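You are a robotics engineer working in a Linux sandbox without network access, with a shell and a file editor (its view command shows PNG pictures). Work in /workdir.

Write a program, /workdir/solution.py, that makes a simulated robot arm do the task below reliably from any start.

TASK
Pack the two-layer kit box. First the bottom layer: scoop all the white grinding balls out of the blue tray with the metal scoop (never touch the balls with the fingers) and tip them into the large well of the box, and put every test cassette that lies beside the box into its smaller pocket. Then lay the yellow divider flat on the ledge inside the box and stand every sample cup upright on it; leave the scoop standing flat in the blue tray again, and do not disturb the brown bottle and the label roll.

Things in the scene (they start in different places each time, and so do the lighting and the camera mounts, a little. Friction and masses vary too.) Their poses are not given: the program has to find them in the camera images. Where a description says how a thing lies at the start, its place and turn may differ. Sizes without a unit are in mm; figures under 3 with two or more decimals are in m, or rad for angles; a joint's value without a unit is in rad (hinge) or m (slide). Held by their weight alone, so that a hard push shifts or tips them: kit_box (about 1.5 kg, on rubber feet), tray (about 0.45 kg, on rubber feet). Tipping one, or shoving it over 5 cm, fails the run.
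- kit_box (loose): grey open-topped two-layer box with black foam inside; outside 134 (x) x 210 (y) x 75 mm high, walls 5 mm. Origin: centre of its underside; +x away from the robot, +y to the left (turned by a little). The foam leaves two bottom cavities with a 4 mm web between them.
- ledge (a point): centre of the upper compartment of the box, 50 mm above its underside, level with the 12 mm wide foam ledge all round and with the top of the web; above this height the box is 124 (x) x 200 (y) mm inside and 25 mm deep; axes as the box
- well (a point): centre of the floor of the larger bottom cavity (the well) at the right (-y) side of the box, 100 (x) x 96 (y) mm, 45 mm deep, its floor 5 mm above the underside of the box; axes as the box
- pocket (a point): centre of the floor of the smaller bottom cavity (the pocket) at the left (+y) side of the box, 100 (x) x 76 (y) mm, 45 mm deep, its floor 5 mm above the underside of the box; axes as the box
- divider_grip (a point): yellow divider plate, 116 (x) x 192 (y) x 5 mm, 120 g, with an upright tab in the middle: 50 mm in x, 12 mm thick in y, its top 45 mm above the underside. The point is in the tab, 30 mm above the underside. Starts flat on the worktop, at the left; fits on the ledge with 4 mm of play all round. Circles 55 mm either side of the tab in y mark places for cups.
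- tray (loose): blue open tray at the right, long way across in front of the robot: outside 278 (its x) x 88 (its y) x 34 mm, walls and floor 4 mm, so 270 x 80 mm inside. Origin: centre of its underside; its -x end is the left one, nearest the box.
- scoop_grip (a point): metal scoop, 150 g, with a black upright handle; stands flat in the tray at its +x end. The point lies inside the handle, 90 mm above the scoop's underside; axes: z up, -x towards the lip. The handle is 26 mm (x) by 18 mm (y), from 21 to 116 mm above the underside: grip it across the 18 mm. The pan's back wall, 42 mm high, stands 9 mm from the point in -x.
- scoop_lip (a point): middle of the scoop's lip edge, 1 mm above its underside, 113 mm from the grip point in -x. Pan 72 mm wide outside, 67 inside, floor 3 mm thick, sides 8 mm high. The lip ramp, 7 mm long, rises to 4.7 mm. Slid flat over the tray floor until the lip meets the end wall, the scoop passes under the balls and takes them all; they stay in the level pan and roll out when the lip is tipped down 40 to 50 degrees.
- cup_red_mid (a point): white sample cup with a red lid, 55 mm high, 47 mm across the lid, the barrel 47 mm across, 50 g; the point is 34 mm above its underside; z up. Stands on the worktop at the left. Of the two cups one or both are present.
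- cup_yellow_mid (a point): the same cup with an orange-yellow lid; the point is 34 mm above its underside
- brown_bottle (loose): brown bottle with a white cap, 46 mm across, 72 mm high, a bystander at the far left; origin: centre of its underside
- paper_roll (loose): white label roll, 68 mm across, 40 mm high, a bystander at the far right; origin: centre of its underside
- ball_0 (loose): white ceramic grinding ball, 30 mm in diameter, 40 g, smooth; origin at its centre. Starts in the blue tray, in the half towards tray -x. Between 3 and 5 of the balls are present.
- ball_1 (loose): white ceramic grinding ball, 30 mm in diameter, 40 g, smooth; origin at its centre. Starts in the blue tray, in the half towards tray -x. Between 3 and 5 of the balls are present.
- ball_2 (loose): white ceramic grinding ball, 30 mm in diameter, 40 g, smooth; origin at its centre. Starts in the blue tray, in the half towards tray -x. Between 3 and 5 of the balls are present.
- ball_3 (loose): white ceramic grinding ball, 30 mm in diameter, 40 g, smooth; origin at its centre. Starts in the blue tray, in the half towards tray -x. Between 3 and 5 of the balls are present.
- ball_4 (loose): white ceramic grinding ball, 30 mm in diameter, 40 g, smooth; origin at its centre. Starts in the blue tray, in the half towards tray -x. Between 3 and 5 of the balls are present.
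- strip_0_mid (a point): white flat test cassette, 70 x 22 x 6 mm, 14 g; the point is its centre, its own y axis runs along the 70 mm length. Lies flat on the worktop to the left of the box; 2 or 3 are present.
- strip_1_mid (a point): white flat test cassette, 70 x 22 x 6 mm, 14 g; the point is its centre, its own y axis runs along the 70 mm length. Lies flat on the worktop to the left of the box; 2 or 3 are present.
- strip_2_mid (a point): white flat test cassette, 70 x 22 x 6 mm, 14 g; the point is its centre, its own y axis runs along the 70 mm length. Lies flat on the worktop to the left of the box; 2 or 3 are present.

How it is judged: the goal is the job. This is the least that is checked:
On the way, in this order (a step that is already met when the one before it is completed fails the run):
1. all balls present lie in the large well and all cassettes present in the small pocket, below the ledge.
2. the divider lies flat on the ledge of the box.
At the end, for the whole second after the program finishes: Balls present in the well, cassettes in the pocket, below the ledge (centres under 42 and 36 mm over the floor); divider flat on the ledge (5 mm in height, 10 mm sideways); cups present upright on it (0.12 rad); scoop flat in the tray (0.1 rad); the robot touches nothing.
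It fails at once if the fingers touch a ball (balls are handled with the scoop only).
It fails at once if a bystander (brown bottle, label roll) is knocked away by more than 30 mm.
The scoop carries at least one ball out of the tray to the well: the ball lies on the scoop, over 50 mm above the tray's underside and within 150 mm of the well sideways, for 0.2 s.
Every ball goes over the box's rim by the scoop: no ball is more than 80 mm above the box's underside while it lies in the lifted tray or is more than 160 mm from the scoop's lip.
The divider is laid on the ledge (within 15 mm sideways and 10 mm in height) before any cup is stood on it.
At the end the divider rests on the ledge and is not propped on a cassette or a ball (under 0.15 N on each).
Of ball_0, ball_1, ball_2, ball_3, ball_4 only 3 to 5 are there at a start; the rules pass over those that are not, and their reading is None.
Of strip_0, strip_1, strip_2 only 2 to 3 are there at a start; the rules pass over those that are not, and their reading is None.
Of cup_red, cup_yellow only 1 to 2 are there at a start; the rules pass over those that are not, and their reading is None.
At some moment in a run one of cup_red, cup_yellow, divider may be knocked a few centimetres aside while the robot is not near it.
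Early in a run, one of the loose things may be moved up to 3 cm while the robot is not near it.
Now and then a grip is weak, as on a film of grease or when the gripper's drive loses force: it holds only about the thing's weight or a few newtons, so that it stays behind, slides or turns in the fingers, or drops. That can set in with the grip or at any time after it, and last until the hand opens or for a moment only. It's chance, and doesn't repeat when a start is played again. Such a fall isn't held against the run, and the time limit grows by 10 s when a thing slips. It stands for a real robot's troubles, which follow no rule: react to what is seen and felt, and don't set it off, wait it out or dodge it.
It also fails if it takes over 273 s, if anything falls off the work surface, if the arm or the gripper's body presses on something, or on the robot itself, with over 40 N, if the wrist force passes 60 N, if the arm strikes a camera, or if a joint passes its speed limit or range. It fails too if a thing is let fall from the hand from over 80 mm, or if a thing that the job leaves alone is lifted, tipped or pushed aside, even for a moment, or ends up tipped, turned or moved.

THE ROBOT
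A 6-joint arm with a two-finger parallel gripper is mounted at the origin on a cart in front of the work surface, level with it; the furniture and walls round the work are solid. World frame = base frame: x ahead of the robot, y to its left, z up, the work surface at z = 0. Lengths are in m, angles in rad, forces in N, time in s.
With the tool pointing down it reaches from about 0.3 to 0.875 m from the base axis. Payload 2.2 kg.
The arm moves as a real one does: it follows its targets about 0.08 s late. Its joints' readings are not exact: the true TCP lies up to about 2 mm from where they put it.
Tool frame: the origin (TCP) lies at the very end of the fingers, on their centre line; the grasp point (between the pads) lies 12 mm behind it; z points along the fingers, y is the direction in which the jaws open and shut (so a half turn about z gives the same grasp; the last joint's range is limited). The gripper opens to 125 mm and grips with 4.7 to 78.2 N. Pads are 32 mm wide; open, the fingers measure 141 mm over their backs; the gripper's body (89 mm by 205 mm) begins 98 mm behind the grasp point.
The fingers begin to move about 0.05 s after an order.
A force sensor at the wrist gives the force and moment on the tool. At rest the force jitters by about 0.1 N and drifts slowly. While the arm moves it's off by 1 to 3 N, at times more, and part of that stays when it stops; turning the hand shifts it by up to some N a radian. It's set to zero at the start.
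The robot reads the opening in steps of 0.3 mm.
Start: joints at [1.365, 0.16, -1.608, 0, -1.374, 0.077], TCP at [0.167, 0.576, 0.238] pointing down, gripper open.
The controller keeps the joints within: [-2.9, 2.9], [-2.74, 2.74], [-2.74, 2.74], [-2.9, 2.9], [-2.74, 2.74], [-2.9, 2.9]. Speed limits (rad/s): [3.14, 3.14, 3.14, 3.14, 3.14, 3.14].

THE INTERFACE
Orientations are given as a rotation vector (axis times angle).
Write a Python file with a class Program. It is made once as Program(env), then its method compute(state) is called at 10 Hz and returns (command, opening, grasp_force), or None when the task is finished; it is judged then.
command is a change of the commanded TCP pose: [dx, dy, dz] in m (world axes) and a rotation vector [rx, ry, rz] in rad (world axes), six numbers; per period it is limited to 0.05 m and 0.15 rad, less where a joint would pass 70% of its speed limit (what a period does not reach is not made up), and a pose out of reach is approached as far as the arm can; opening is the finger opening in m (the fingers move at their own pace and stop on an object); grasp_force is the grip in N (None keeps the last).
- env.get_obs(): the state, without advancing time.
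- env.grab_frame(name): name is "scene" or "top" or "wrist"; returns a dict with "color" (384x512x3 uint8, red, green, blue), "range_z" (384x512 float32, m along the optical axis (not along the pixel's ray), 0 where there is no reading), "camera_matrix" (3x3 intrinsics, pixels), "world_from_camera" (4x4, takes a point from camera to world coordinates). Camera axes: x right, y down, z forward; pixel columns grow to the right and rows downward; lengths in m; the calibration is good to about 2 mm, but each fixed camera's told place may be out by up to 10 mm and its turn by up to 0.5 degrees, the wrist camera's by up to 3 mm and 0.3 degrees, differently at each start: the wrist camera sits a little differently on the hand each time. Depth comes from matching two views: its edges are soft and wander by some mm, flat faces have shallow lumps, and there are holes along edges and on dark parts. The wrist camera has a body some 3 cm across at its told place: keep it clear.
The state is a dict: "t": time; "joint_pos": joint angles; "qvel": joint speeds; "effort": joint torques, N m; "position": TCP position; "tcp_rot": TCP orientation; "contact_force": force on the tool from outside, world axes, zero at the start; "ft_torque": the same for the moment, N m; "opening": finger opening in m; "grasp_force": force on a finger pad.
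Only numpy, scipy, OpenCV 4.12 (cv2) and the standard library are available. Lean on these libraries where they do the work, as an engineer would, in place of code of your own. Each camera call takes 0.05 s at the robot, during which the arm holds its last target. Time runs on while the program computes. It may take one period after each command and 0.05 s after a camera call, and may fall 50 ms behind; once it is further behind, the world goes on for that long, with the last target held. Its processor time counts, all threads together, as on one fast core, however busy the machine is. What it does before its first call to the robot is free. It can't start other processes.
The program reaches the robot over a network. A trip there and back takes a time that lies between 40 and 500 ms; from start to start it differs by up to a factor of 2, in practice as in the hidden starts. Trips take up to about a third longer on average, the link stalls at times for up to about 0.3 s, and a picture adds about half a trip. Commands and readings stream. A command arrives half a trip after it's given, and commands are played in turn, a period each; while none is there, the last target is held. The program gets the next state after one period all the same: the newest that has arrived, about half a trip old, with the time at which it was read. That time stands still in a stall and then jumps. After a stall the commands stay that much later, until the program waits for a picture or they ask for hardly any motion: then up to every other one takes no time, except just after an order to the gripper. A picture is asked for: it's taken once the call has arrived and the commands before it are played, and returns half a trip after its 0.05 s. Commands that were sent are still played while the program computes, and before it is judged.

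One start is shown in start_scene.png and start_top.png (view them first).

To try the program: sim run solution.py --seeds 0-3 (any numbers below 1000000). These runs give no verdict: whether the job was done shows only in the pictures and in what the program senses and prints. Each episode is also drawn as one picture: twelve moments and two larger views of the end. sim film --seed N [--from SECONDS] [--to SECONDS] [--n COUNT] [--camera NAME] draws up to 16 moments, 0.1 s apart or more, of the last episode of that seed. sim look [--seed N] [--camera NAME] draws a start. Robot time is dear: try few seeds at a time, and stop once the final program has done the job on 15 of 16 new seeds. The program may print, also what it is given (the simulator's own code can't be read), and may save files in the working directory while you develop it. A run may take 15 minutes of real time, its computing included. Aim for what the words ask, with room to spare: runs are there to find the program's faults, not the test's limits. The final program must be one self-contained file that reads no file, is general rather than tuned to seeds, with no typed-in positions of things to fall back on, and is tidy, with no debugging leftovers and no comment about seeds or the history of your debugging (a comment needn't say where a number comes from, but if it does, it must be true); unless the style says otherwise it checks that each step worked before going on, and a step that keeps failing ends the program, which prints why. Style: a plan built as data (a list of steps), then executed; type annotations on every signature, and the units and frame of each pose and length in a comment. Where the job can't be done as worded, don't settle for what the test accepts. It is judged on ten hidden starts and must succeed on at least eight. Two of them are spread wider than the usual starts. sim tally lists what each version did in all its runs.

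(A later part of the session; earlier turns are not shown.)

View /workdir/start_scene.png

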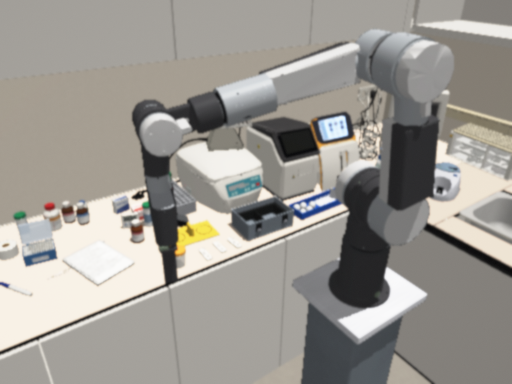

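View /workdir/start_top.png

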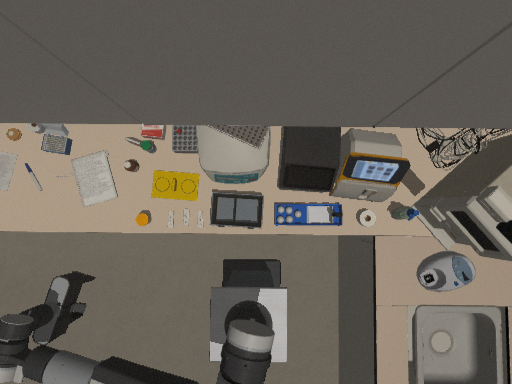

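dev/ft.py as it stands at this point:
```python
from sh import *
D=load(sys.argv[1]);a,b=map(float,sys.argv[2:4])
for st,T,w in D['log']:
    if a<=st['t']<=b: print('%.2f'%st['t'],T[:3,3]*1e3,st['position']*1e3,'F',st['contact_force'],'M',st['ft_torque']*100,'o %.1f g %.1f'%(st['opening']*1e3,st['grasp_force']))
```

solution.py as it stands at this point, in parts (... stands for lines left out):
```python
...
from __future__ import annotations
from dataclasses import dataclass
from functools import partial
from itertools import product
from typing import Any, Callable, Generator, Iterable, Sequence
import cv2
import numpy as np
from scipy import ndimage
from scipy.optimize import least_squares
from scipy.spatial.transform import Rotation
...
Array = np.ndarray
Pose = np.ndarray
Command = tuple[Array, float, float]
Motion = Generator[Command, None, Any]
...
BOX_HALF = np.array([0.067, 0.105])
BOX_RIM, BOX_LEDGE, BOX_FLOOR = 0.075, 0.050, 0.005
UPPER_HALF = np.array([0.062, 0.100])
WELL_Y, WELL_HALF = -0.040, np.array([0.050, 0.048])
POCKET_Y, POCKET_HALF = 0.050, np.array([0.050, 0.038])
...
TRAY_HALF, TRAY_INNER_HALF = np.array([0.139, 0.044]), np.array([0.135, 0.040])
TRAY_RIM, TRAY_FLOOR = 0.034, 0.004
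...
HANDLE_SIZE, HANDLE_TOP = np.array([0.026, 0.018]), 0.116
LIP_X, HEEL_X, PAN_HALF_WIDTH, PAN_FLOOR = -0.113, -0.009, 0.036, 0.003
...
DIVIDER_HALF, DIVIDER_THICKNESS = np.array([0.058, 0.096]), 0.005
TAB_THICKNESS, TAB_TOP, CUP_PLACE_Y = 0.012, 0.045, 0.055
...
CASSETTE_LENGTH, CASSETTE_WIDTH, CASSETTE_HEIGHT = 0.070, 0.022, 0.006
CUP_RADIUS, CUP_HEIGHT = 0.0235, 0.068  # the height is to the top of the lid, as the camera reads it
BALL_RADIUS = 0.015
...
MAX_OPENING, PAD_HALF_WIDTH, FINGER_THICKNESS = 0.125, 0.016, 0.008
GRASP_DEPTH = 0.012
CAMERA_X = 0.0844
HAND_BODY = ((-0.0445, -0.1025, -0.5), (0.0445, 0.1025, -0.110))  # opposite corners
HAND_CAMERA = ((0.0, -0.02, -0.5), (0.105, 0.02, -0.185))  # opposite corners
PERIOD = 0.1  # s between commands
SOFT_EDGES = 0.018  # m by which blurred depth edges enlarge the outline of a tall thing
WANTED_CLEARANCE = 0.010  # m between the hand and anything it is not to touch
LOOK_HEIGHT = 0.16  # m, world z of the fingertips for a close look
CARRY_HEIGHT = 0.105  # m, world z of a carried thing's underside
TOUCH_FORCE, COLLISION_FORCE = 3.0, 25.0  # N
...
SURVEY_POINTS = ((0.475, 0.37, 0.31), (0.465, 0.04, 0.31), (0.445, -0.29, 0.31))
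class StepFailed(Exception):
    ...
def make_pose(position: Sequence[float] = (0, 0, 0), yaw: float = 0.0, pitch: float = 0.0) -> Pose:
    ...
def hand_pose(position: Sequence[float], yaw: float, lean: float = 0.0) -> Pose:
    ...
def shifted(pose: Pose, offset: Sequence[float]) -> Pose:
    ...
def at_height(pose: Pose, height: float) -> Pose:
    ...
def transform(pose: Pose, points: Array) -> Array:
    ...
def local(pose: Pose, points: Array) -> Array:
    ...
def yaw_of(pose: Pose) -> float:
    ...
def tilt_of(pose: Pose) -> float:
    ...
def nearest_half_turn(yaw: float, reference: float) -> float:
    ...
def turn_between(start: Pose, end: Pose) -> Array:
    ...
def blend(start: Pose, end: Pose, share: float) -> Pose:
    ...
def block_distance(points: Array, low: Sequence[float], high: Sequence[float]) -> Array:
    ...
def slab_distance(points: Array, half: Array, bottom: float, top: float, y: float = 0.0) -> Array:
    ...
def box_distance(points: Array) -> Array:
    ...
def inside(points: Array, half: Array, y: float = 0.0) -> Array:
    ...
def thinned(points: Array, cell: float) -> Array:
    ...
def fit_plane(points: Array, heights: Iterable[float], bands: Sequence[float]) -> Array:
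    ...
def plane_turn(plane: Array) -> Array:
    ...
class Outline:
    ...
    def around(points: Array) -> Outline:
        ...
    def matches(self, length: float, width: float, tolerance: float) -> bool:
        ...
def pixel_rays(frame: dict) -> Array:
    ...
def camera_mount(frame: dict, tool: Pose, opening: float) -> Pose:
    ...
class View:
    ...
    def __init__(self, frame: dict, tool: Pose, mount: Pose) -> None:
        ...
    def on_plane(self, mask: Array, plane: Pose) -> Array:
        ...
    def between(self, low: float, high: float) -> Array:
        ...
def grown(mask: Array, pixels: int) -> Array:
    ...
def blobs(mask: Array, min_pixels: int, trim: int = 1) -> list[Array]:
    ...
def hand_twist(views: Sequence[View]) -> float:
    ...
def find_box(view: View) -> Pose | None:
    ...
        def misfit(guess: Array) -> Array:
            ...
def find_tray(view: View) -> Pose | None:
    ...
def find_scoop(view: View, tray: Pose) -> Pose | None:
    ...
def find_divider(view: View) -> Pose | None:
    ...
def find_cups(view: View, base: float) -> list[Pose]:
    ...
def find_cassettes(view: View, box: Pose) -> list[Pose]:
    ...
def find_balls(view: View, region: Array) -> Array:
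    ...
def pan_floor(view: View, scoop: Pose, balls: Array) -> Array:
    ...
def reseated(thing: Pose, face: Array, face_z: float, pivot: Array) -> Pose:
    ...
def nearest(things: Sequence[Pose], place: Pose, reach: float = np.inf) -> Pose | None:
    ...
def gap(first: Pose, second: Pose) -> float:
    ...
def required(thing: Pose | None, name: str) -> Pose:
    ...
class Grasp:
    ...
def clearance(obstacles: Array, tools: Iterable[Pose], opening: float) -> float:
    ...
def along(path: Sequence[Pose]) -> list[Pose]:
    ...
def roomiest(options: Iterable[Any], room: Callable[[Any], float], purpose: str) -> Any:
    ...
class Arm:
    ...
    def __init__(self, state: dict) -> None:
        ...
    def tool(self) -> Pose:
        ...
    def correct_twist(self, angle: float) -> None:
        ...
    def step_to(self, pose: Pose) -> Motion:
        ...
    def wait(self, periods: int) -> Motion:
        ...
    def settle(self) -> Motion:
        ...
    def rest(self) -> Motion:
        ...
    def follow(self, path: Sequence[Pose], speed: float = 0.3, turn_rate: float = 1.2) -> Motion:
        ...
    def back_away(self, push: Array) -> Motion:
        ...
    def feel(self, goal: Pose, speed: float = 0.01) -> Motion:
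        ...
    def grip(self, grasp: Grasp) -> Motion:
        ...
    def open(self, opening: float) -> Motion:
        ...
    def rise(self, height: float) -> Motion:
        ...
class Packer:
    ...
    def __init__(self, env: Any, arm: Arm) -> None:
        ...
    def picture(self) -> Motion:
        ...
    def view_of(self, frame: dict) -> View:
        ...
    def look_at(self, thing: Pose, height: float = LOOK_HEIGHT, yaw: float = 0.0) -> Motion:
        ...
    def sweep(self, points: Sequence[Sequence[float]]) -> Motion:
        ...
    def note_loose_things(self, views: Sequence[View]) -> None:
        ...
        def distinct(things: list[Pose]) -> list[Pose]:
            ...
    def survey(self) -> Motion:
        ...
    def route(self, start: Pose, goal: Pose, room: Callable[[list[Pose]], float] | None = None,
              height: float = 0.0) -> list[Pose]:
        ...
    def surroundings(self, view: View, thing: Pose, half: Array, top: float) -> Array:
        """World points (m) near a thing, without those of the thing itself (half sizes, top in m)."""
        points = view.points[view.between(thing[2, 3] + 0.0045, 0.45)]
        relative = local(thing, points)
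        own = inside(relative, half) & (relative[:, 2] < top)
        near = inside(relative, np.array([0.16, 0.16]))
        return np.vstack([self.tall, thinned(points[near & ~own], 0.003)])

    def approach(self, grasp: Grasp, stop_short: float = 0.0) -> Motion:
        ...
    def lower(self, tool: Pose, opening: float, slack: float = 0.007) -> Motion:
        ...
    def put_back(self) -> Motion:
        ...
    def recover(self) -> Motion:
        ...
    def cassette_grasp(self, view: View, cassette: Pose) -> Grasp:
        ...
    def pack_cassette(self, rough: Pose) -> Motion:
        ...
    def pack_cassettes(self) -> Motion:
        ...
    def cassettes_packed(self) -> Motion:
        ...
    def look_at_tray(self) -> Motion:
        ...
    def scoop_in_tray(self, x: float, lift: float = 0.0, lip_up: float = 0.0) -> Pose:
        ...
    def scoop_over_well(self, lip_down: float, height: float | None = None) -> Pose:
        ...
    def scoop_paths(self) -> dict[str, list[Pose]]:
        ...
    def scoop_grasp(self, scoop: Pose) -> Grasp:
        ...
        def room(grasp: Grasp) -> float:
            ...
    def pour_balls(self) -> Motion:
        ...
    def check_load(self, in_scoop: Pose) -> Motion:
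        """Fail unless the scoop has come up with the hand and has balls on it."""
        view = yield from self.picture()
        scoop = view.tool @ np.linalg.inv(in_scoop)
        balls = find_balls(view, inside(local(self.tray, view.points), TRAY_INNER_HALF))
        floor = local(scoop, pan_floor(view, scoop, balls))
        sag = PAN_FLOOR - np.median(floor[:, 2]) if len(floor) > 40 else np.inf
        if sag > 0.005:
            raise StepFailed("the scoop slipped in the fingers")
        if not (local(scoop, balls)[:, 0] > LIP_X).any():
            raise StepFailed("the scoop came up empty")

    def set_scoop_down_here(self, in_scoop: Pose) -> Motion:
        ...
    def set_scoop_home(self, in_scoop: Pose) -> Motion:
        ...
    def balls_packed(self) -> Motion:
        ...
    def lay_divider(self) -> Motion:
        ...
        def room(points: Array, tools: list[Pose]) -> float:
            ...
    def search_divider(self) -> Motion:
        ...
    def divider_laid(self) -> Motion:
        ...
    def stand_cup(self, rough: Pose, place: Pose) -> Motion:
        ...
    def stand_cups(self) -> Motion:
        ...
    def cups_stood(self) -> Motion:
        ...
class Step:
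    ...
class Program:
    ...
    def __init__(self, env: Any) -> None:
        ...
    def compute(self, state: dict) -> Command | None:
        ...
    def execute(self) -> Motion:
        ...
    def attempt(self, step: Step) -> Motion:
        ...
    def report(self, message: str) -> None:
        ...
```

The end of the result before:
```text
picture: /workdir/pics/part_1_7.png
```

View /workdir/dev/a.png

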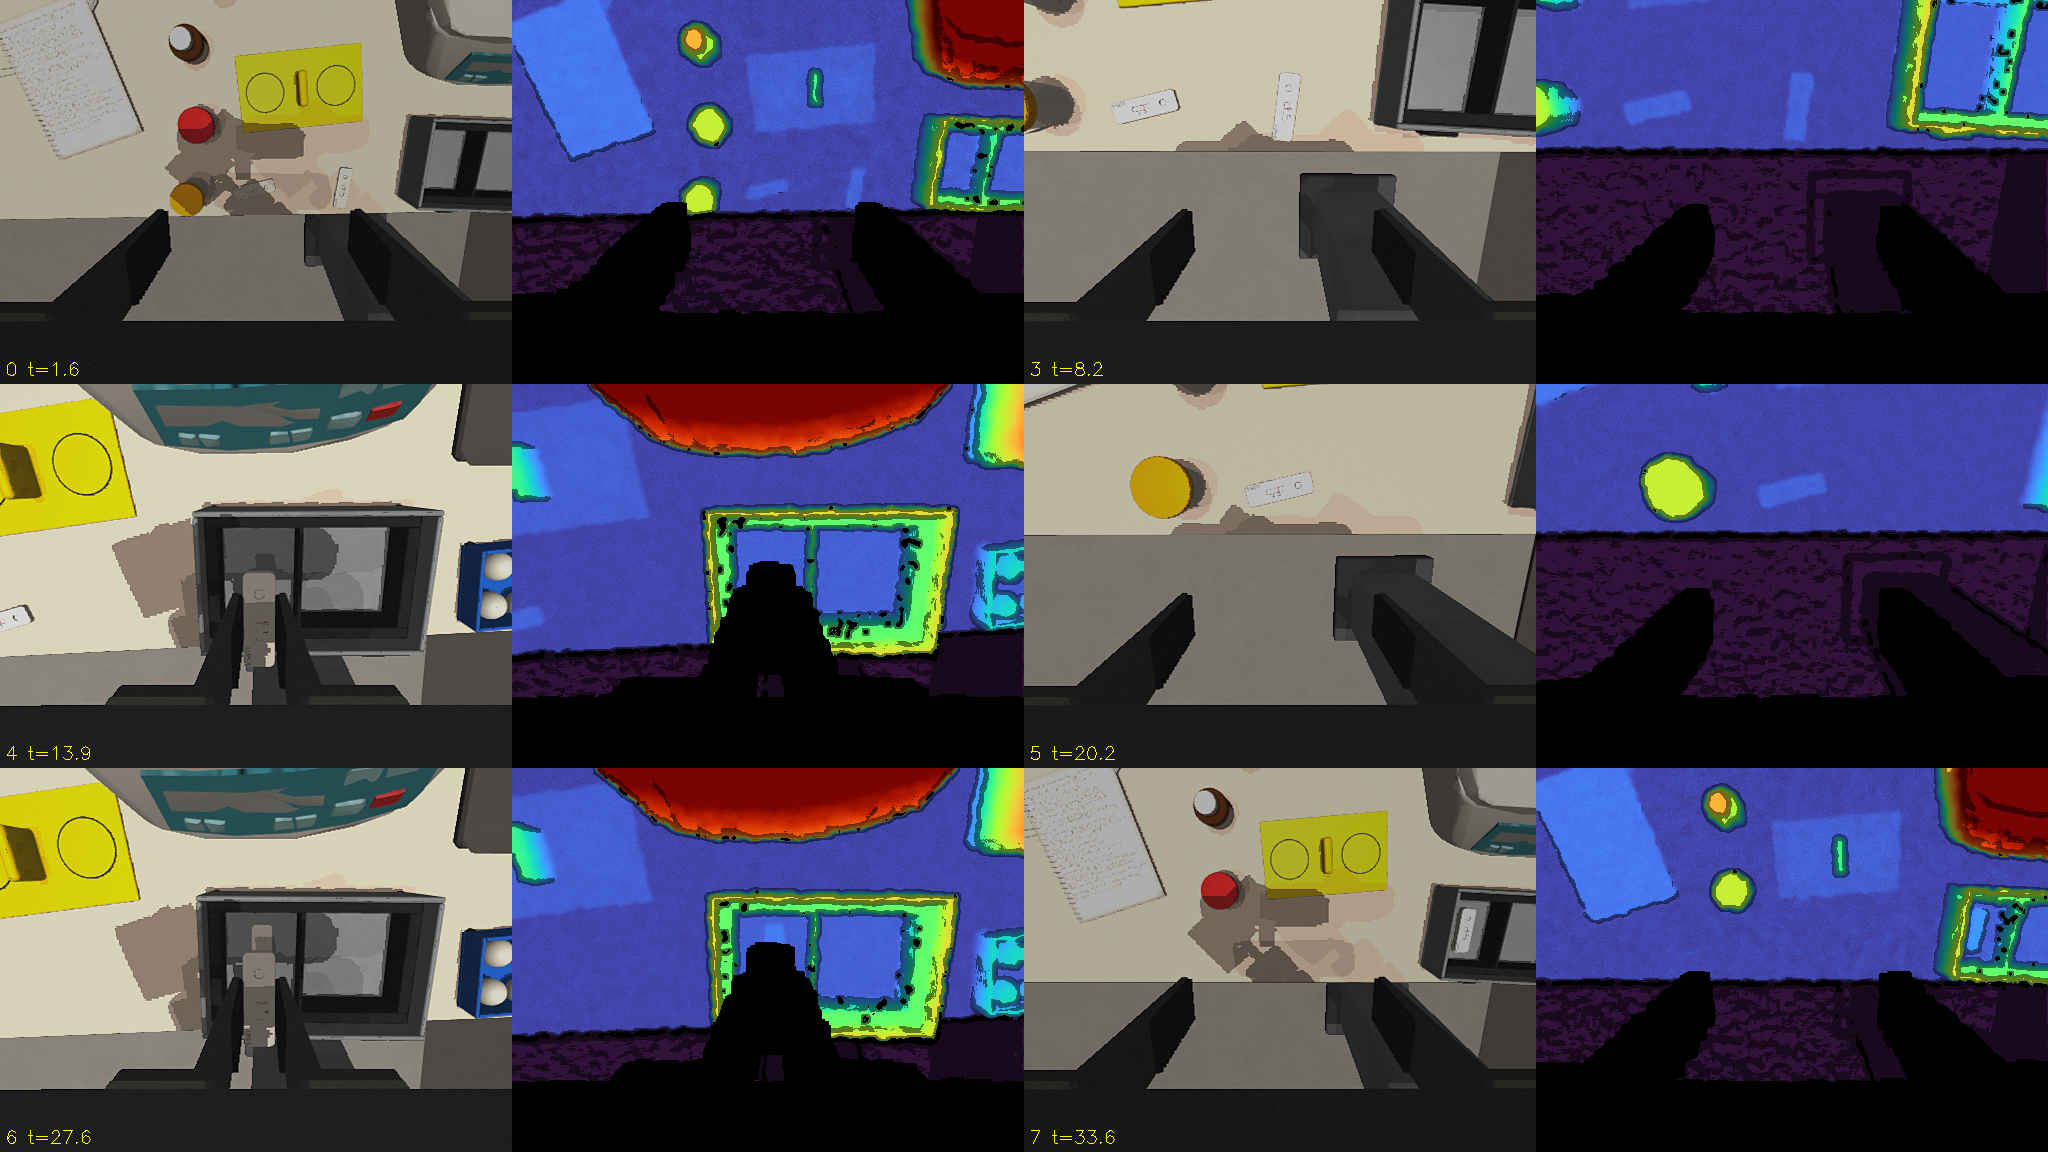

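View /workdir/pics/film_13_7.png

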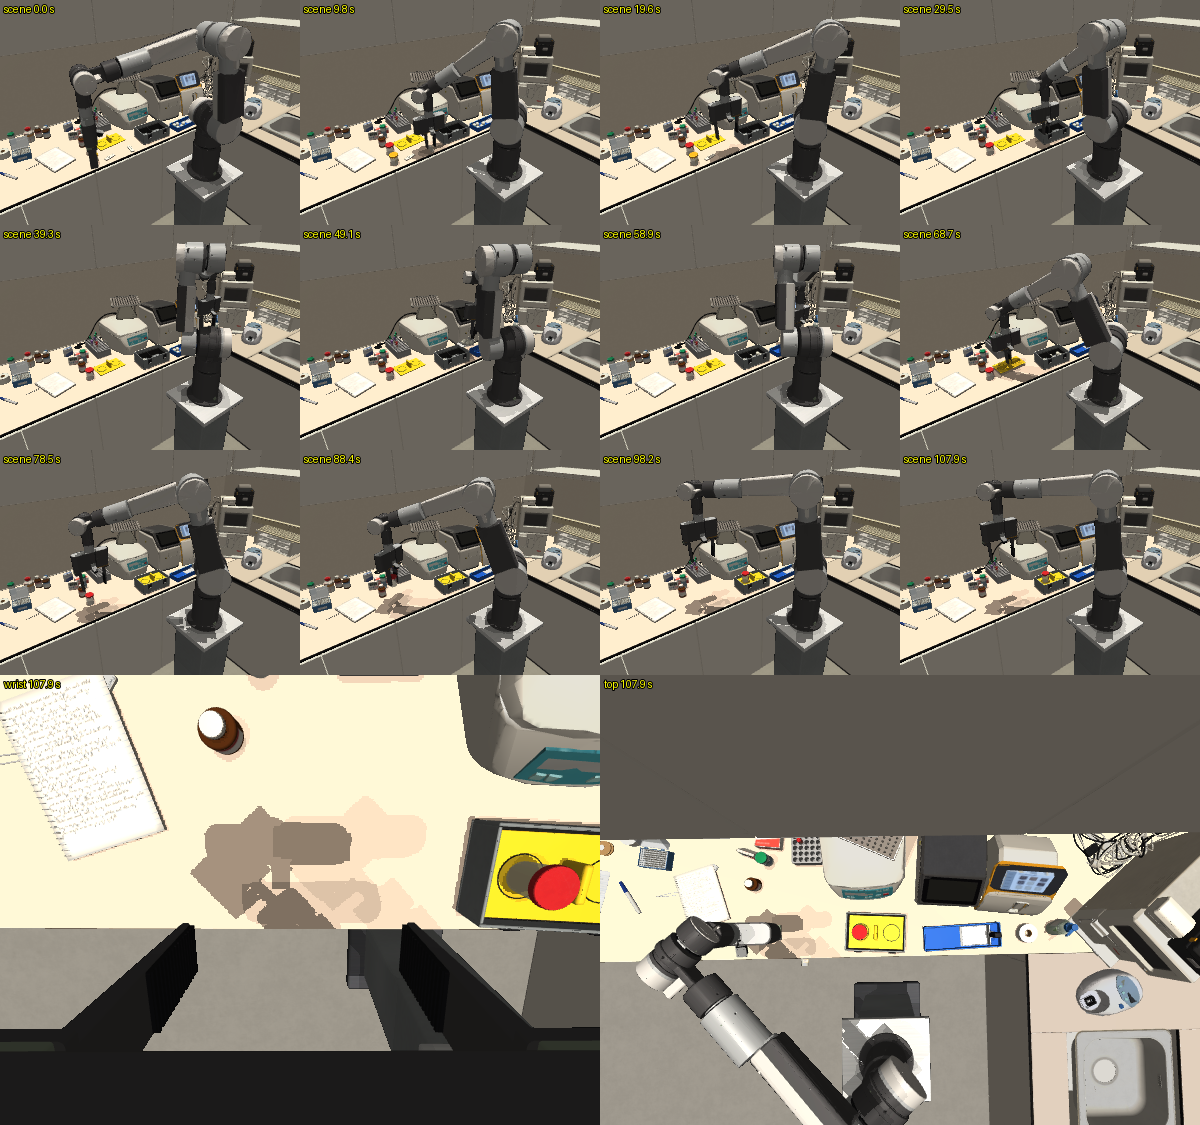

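```bash
cd /workdir; sim film --seed 7 --from 20 --to 31 --n 16 --camera top; python3 dev/ft.py f463 20 28 | awk 'NR%2'
```

View /workdir/pics/part_1_7.png

```text
picture: /workdir/pics/part_2_7.png
20.05 [338.8 379.4 140. ] [338.9 373.3 138. ] F [-1.1 -2.2 -0.1] M [ 1.5  9.6 -3.1] o 124.9 g 0.0
20.25 [341.  378.6 139.2] [338.2 377.9 138.7] F [-0.5 -2.8 -0.1] M [-4.4  0.7 -3.4] o 124.9 g 0.0
20.68 [353.5 379.2 139.2] [340.8 378.6 140.2] F [-0.8 -4.2  0.1] M [-11.7   2.8  -1.1] o 111.9 g 0.0
20.88 [368.7 379.8 139.2] [351.6 379.5 140.5] F [-1.7 -3.3  0.4] M [-8.1  3.2 -4.5] o 56.4 g 0.0
21.07 [383.8 380.5 139.2] [366.5 380.  140.3] F [-1.1 -4.4 -0.4] M [-12.5   2.6  -6.5] o 44.1 g 0.0
21.27 [398.9 381.2 139.2] [380.6 380.9 140.2] F [-1.8 -4.7 -0.9] M [-15.2   5.   -5.6] o 44.1 g 0.0
21.48 [414.  381.8 139.2] [396.5 381.9 140. ] F [-4.8 -5.1  0.4] M [-14.5   6.6  -6.5] o 44.1 g 0.0
21.68 [421.9 382.2 110.5] [411.6 382.5 139.9] F [-3.  -5.3  1.5] M [-14.3  10.   -7.8] o 44.1 g 0.0
21.88 [422.  382.2  67.7] [423.8 384.5 124.3] F [-3.4 -4.2  2.2] M [-12.7   4.2  -9. ] o 44.1 g 0.0
22.02 [422.  382.2  57. ] [425.  384.4  88.9] F [-4.4 -3.4 -0.5] M [-7.3  4.6 -8.7] o 44.1 g 0.0
22.27 [422.  382.2  37. ] [423.8 383.   61.4] F [-4.6 -5.1 -0.1] M [-16.  12.  -8.] o 44.1 g 0.0
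22.48 [422.  382.2  14.7] [424.7 383.8  49.8] F [-4.5 -5.3  1.9] M [-16.3  11.4  -7.9] o 44.1 g 0.0
22.68 [422.  382.2   6. ] [422.7 381.7  23.4] F [-4.1 -4.9 -0.4] M [-13.1  10.2  -8.3] o 44.1 g 0.0
22.88 [422.  382.2   6. ] [422.6 381.5   7.7] F [-4.5 -3.4 -0.4] M [-11.7   7.9  -7.6] o 44.1 g 0.0
23.06 [422.  382.2   6. ] [423.4 382.3   6.6] F [-4.5 -4.1  0.2] M [-11.6   9.3  -7.6] o 44.1 g 0.0
23.27 [422.  382.2   6. ] [423.4 382.2   6.6] F [-4.  -4.1  0.2] M [-12.3   9.2  -8.9] o 44.1 g 0.0
23.48 [422.  382.2   4. ] [423.1 382.4   6.5] F [-4.3 -4.2 -0. ] M [-12.5   9.7  -8. ] o 44.1 g 0.0
23.68 [422.  382.2   2. ] [423.3 382.7   6.2] F [-4.1 -4.4  0.4] M [-13.   10.4  -7.3] o 44.1 g 0.0
23.88 [422.  382.2  -0. ] [423.  382.4   3.6] F [-4.4 -4.2 -0.1] M [-13.1   9.7  -8.5] o 44.1 g 0.0
24.08 [422.  382.2  -2. ] [423.  382.4   1.3] F [-4.3 -4.6 -0.2] M [-12.3   9.1  -7.8] o 44.1 g 0.0
24.27 [422.  382.2   0.4] [423.1 382.5   0.4] F [-6.9 -5.  11.4] M [-32.3  47.5  -8.1] o 44.1 g 6.0
24.48 [422.  382.2   0.7] [423.1 382.5   0.4] F [-5.8 -5.2  4.2] M [-36.8  34.  -10.1] o 44.1 g 2.1
24.68 [422.  382.2   1.2] [423.1 382.5   0.4] F [-5.3 -4.7  3.4] M [-24.5  24.3  -9.6] o 44.1 g 1.7
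24.88 [422.  382.2   1.2] [422.9 382.2   0.8] F [-4.4 -4.4 -0. ] M [-13.7   9.9  -7. ] o 44.1 g 0.0
25.07 [422.  382.2   1.2] [422.8 382.2   1.4] F [-4.3 -4.5  0. ] M [-13.3   9.9  -8.9] o 21.7 g 20.0
25.27 [422.  382.2  26.2] [422.8 382.1   1.5] F [-4.2 -4.3 -0. ] M [-13.1   9.5  -7.9] o 21.7 g 20.0
25.47 [422.  382.2  76.2] [420.5 379.7   9.1] F [-3.5 -4.7 -2.4] M [-10.1   8.8  -8.4] o 21.7 g 20.0
25.68 [422.8 376.9 120.8] [422.3 381.7  54.9] F [-3.4 -4.1  0.8] M [-11.6   8.3  -7.7] o 21.7 g 20.0
25.88 [428.3 341.5 135. ] [423.  382.2 105.4] F [-4.1 -2.  -0. ] M [-3.8 10.3 -8.3] o 21.7 g 20.0
26.08 [435.9 292.  135. ] [427.8 363.1 137.2] F [-3.7 -2.7  1.7] M [ 9.8 10.3 -8.9] o 21.7 g 20.0
26.27 [443.4 242.6 135. ] [433.3 315.8 138.4] F [-5.1 -5.5 -1. ] M [-16.6   9.4  -8. ] o 21.7 g 20.0
26.48 [451.  193.2 135. ] [440.8 265.5 138.5] F [-2.  -2.9 -1.3] M [-15.2   7.3  -6.3] o 21.7 g 20.0
26.68 [458.6 143.8 135. ] [448.8 214.2 138.6] F [-2.1 -4.5  1.4] M [-14.8   6.2  -4.8] o 21.7 g 20.0
26.88 [465.7  97.5 135. ] [456.5 166.9 138.7] F [-1.5 -4.5  1.1] M [-14.7   5.3  -5.4] o 21.7 g 20.0
27.07 [468.5  79.  135. ] [464.5 117.9 138.7] F [-0.9 -5.8 -0. ] M [-23.5   2.8  -4.7] o 21.7 g 20.0
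27.27 [468.5  79.  135. ] [469.8  84.2 138.6] F [ 0.1 -6.2 -1. ] M [-35.9   0.2  -3. ] o 21.7 g 20.0
27.48 [468.5  79.  135. ] [470.2  80.1 138.3] F [-1.  -3.2 -0.2] M [-4.2  4.7 -3.2] o 21.7 g 20.0
27.86 [469.   79.3 116.5] [469.3  79.7 135.8] F [-0.5 -3.9  0. ] M [-11.    0.9  -4.2] o 21.7 g 20.0
```

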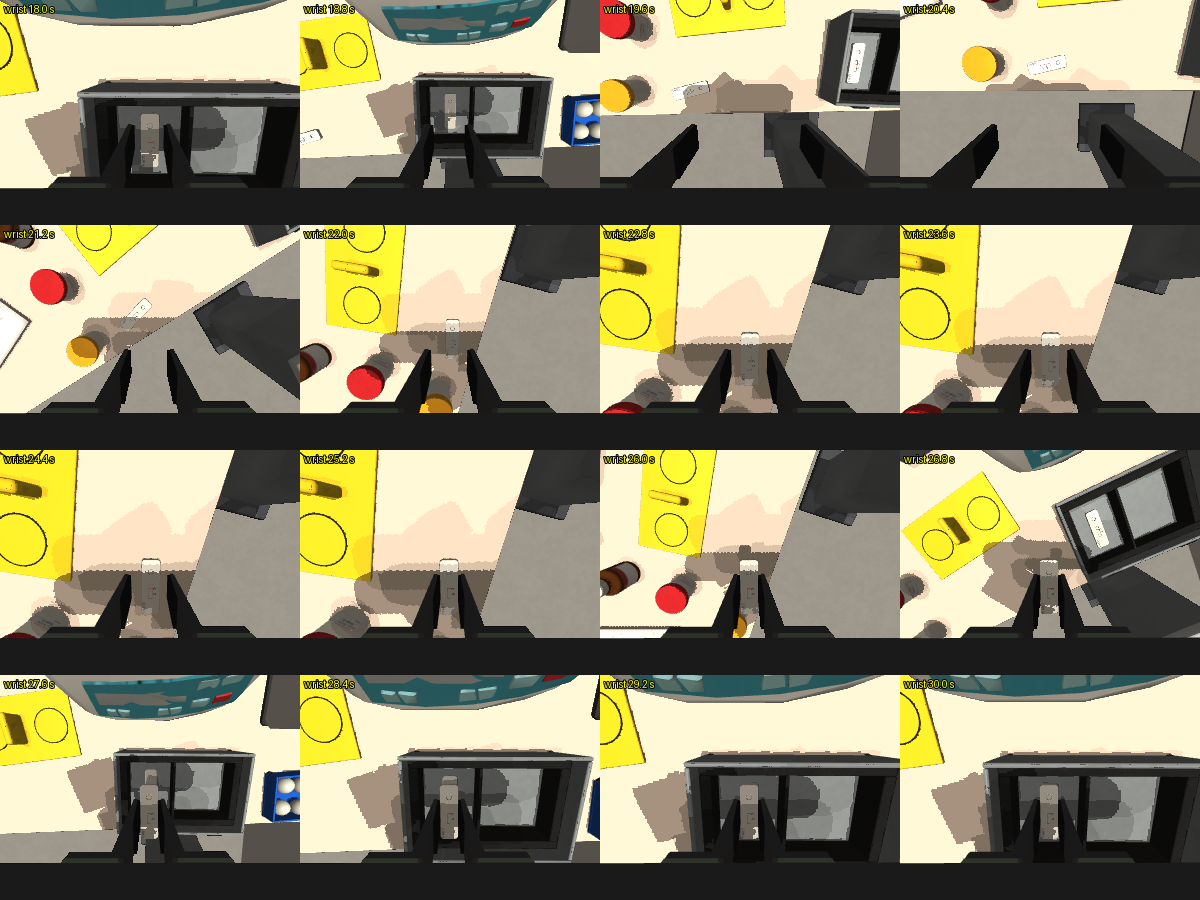

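```bash
cd /workdir; sim film --seed 7 --from 26 --to 33.5 --n 16 --camera scene; ls pics | tail -4
```

View /workdir/pics/part_2_7.png

View /workdir/pics/part_3_7.png

```text
picture: /workdir/pics/part_3_7.png
part_0_4.png
part_1_7.png
part_2_7.png
part_3_7.png
```

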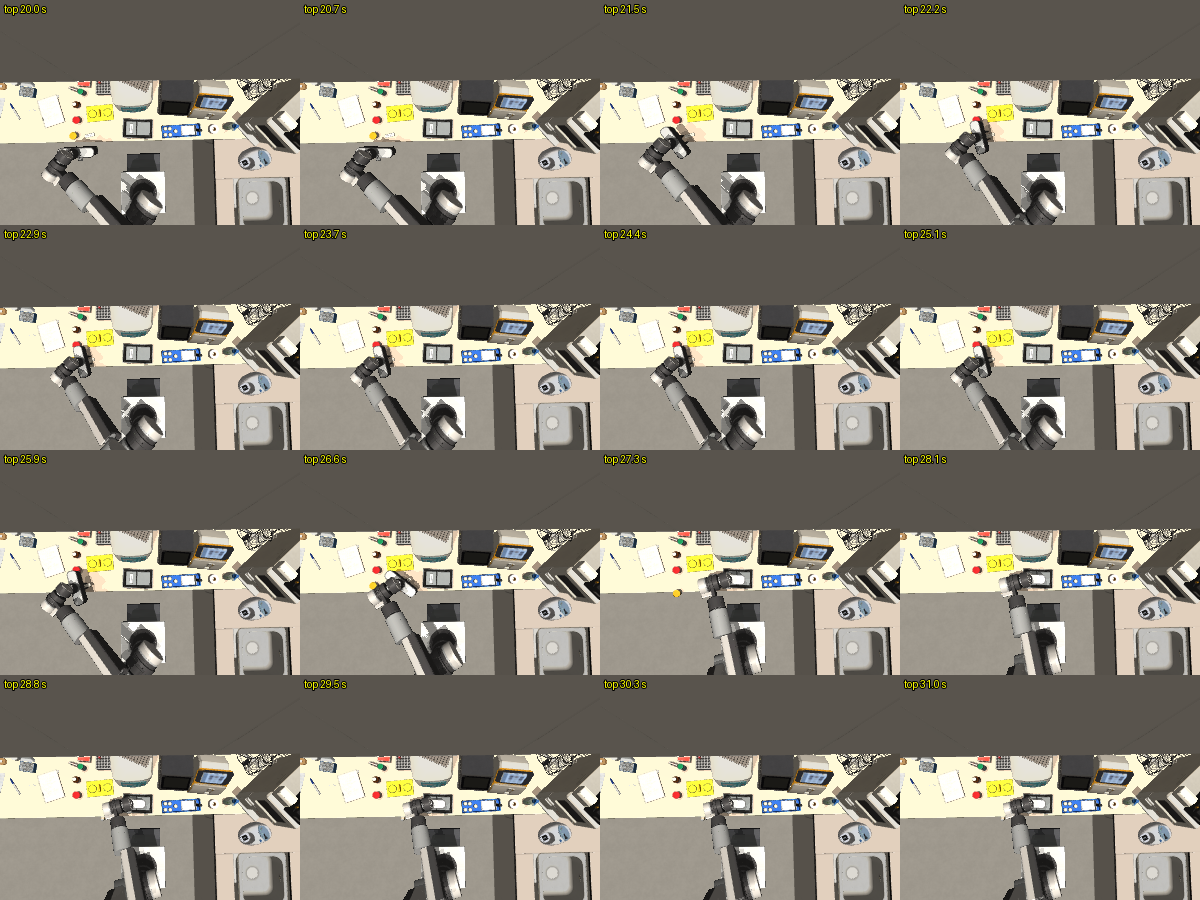

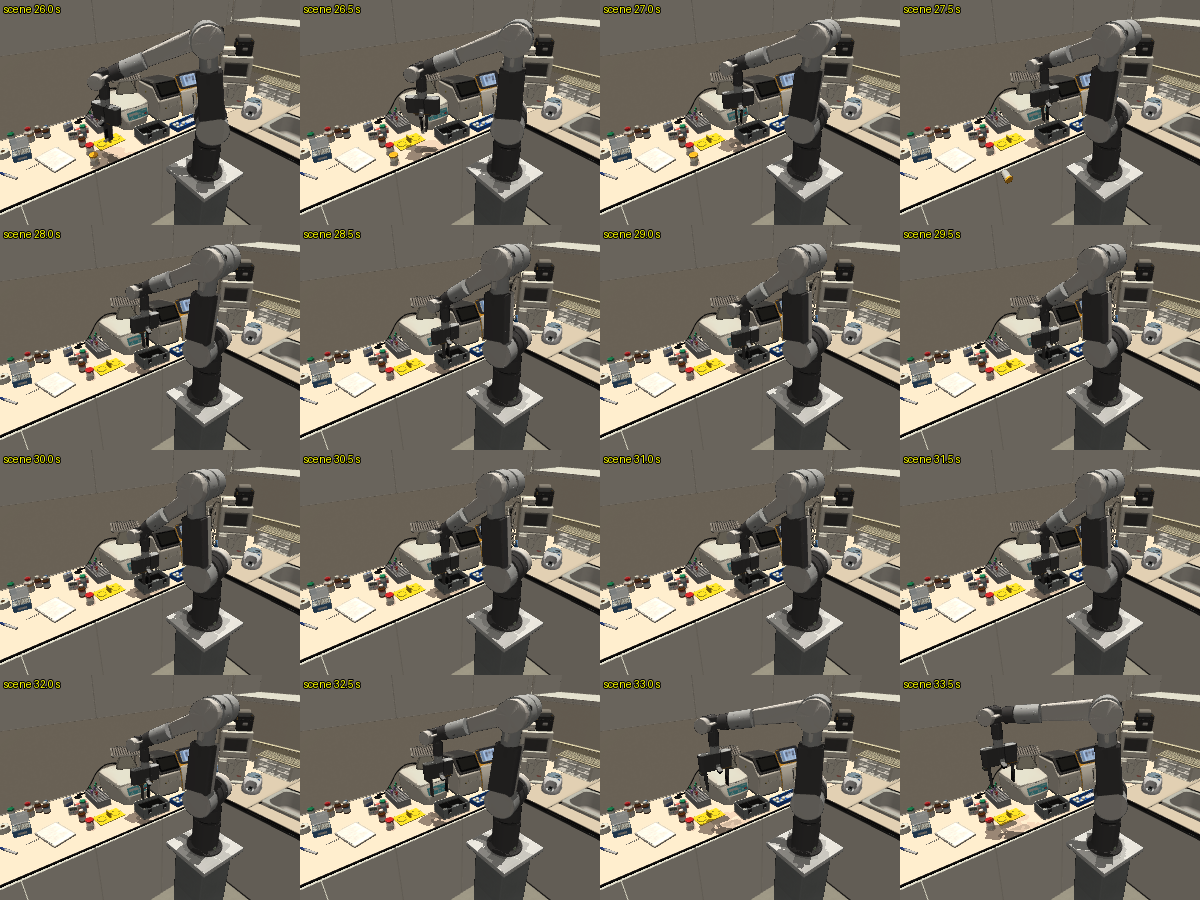

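```bash
cd /workdir; python3 - <<'E'
s=open('solution.py').read()
def rep(a,b,n=1):
    global s
    assert s.count(a)>=1,a
    s=s.replace(a,b)
rep('''        points = view.points[view.between(thing[2, 3] + 0.0045, 0.45)]
        relative = local(thing, points)
        own = inside(relative, half) & (relative[:, 2] < top)
        near = inside(relative, np.array([0.16, 0.16]))
        return np.vstack([self.tall, thinned(points[near & ~own], 0.003)])
''','''        raised = view.between(thing[2, 3] + 0.0045, 0.45)
        relative = local(thing, view.points)
        own = inside(relative, half) & (relative[..., 2] < top)
        blurred_edge = grown(own & raised & (relative[..., 2] > top / 2), 10) & (relative[..., 2] < top)
        near = inside(relative, np.array([0.16, 0.16]))
        return np.vstack([self.tall, thinned(view.points[raised & near & ~own & ~blurred_edge], 0.003)])
''')
rep('''        if sag > 0.005:
''','''        if self.arm.state["grasp_force"] < self.arm.force / 2:
            raise StepFailed("the grip on the scoop has gone weak")
        if sag > 0.005:
''')
open('solution.py','w').write(s)
E
rm dev/verbose; sim run dev/dbg.py --seeds 8-15
```

```text
seed 8: ran (93.08 s, 0.97 s of it while the program computed)
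  peaks (forces smoothed over 0.04 s; joint_speed as a share of its limit): {'wrist_N': 25.82, 'joint_speed': 0.46}
  printed:
       5.0 s  done: survey the bench
      37.4 s  done: put the cassettes into the pocket
      65.1 s  done: scoop the balls into the well
      79.1 s  done: lay the divider on the ledge
      91.6 s  done: stand the cups on the divider
    log 8481 twist 0.0163 ['40.4 work the scoop [-19, -16, 9, 39]']
    forces>14 [(2.6, 14), (19.6, 32), (23.6, 15), (25.9, 20), (61.5, 19), (77.1, 14)]
    weak force 61 [83.3, 83.8, 84.3, 84.8, 85.3, 86.0, 86.5, 87.0, 87.5, 88.0, 88.5, 89.0, 89.5]
seed 9: ran (101.31 s, 0.53 s of it while the program computed)
  peaks (forces smoothed over 0.04 s; joint_speed as a share of its limit): {'wrist_N': 17.55, 'joint_speed': 0.44}
  printed:
       4.8 s  done: survey the bench
      35.0 s  done: put the cassettes into the pocket
      61.9 s  done: scoop the balls into the well
      74.6 s  done: lay the divider on the ledge
      99.8 s  done: stand the cups on the divider
    log c22a twist 0.019 ['37.8 work the scoop [-31, -26, 0, 28]']
    forces>14 [(11.1, 18), (17.8, 19), (29.9, 16), (72.5, 19), (97.9, 16)]
seed 10: ran (120.32 s, 0.87 s of it while the program computed)
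  peaks (forces smoothed over 0.04 s; joint_speed as a share of its limit): {'wrist_N': 48.42, 'joint_speed': 0.52}
  printed:
       5.1 s  done: survey the bench
      49.6 s  done: put the cassettes into the pocket
      75.5 s  scoop the balls into the well: the hand ran into something
      78.4 s  done: scoop the balls into the well
      91.5 s  done: lay the divider on the ledge
     118.7 s  done: stand the cups on the divider
    log 48b1 twist 0.0189 ['53.0 work the scoop [-3, -3, 23]']
    forces>14 [(12.4, 27), (19.1, 21), (25.0, 24), (31.6, 16), (44.2, 17), (71.3, 47), (74.5, 18), (89.4, 15)]
seed 11: ran (89.31 s, 0.78 s of it while the program computed)
  peaks (forces smoothed over 0.04 s; joint_speed as a share of its limit): {'wrist_N': 20.67, 'joint_speed': 0.43}
  printed:
       5.0 s  done: survey the bench
      34.5 s  done: put the cassettes into the pocket
      61.2 s  done: scoop the balls into the well
      74.8 s  done: lay the divider on the ledge
      87.8 s  done: stand the cups on the divider
    log 98be twist 0.0178 ['37.4 work the scoop [-19, -15, 10, 40]']
    forces>14 [(11.7, 15), (18.0, 22), (23.5, 22), (29.8, 19), (72.9, 16)]
seed 12: ran (127.98 s, 1.07 s of it while the program computed)
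  peaks (forces smoothed over 0.04 s; joint_speed as a share of its limit): {'wrist_N': 21.28, 'joint_speed': 0.43}
  printed:
       5.0 s  done: survey the bench
      25.0 s  put the cassettes into the pocket: it slipped out of the fingers
      28.4 s  put the cassettes into the pocket: its check did not pass
      58.0 s  done: put the cassettes into the pocket
      87.2 s  done: scoop the balls into the well
     100.3 s  done: lay the divider on the ledge
     126.5 s  done: stand the cups on the divider
    log 3043 twist 0.0147 ['61.3 work the scoop [2, 2, 23]']
    forces>14 [(11.4, 17), (17.7, 18), (23.2, 20), (33.8, 17), (40.3, 20), (46.4, 17), (53.1, 16), (98.3, 17), (112.2, 15)]
    weak force 3 [24.2]
seed 13: ran (107.55 s, 0.95 s of it while the program computed)
  peaks (forces smoothed over 0.04 s; joint_speed as a share of its limit): {'wrist_N': 25.79, 'joint_speed': 0.45}
  printed:
       4.8 s  done: survey the bench
      49.9 s  done: put the cassettes into the pocket
      78.2 s  done: scoop the balls into the well
      91.7 s  done: lay the divider on the ledge
     106.0 s  done: stand the cups on the divider
    log b643 twist 0.0171 ['53.1 work the scoop [0, 0, 35]']
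    forces>14 [(11.4, 24), (18.4, 19), (24.4, 14), (30.5, 18), (37.4, 22), (44.4, 15)]
seed 14: ran (101.98 s, 0.82 s of it while the program computed)
  peaks (forces smoothed over 0.04 s; joint_speed as a share of its limit): {'wrist_N': 20.08, 'joint_speed': 0.3}
  printed:
       4.6 s  done: survey the bench
      35.3 s  done: put the cassettes into the pocket
      62.4 s  done: scoop the balls into the well
      75.2 s  done: lay the divider on the ledge
     100.5 s  done: stand the cups on the divider
    log 3fc5 twist 0.0168 ['38.2 work the scoop [-16, -15, 11]']
    forces>14 [(11.1, 16), (17.9, 20), (30.3, 21)]
seed 15: ran (89.51 s, 0.84 s of it while the program computed)
  peaks (forces smoothed over 0.04 s; joint_speed as a share of its limit): {'wrist_N': 20.54, 'joint_speed': 0.43}
  printed:
       4.9 s  done: survey the bench
      46.8 s  done: put the cassettes into the pocket
      73.9 s  done: scoop the balls into the well
      75.8 s  lay the divider on the ledge: there is no room to grip the divider
      77.4 s  lay the divider on the ledge: its check did not pass
      79.1 s  lay the divider on the ledge: there is no room to grip the divider
      81.0 s  lay the divider on the ledge: its check did not pass
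      82.8 s  lay the divider on the ledge: there is no room to grip the divider
      84.5 s  lay the divider on the ledge: its check did not pass
      86.2 s  lay the divider on the ledge: there is no room to grip the divider
      88.0 s  lay the divider on the ledge: its check did not pass
      88.0 s  giving up after 4 tries to lay the divider on the ledge: its check did not pass
    log 67cd twist 0.0214 ['49.7 work the scoop [6, 6, 30]']
    forces>14 [(11.6, 20), (23.0, 18), (35.4, 21)]
    weak force 106 [24.0, 24.5, 25.0, 25.5, 26.1, 26.6, 27.1, 27.6, 28.1, 28.6, 29.1, 36.6, 37.1, 37.6, 38.1, 38.8, 39.2, 39.8, 40.3, 40.8, 41.3, 41.8]
seed 8 drawn, picture: /workdir/pics/film_21_8.png
seed 9 drawn, picture: /workdir/pics/film_21_9.png
seed 10 drawn, picture: /workdir/pics/film_21_10.png
seed 11 drawn, picture: /workdir/pics/film_21_11.png
seed 12 drawn, picture: /workdir/pics/film_21_12.png
seed 13 drawn, picture: /workdir/pics/film_21_13.png
seed 14 drawn, picture: /workdir/pics/film_21_14.png
seed 15 drawn, picture: /workdir/pics/film_21_15.png
8 run
```

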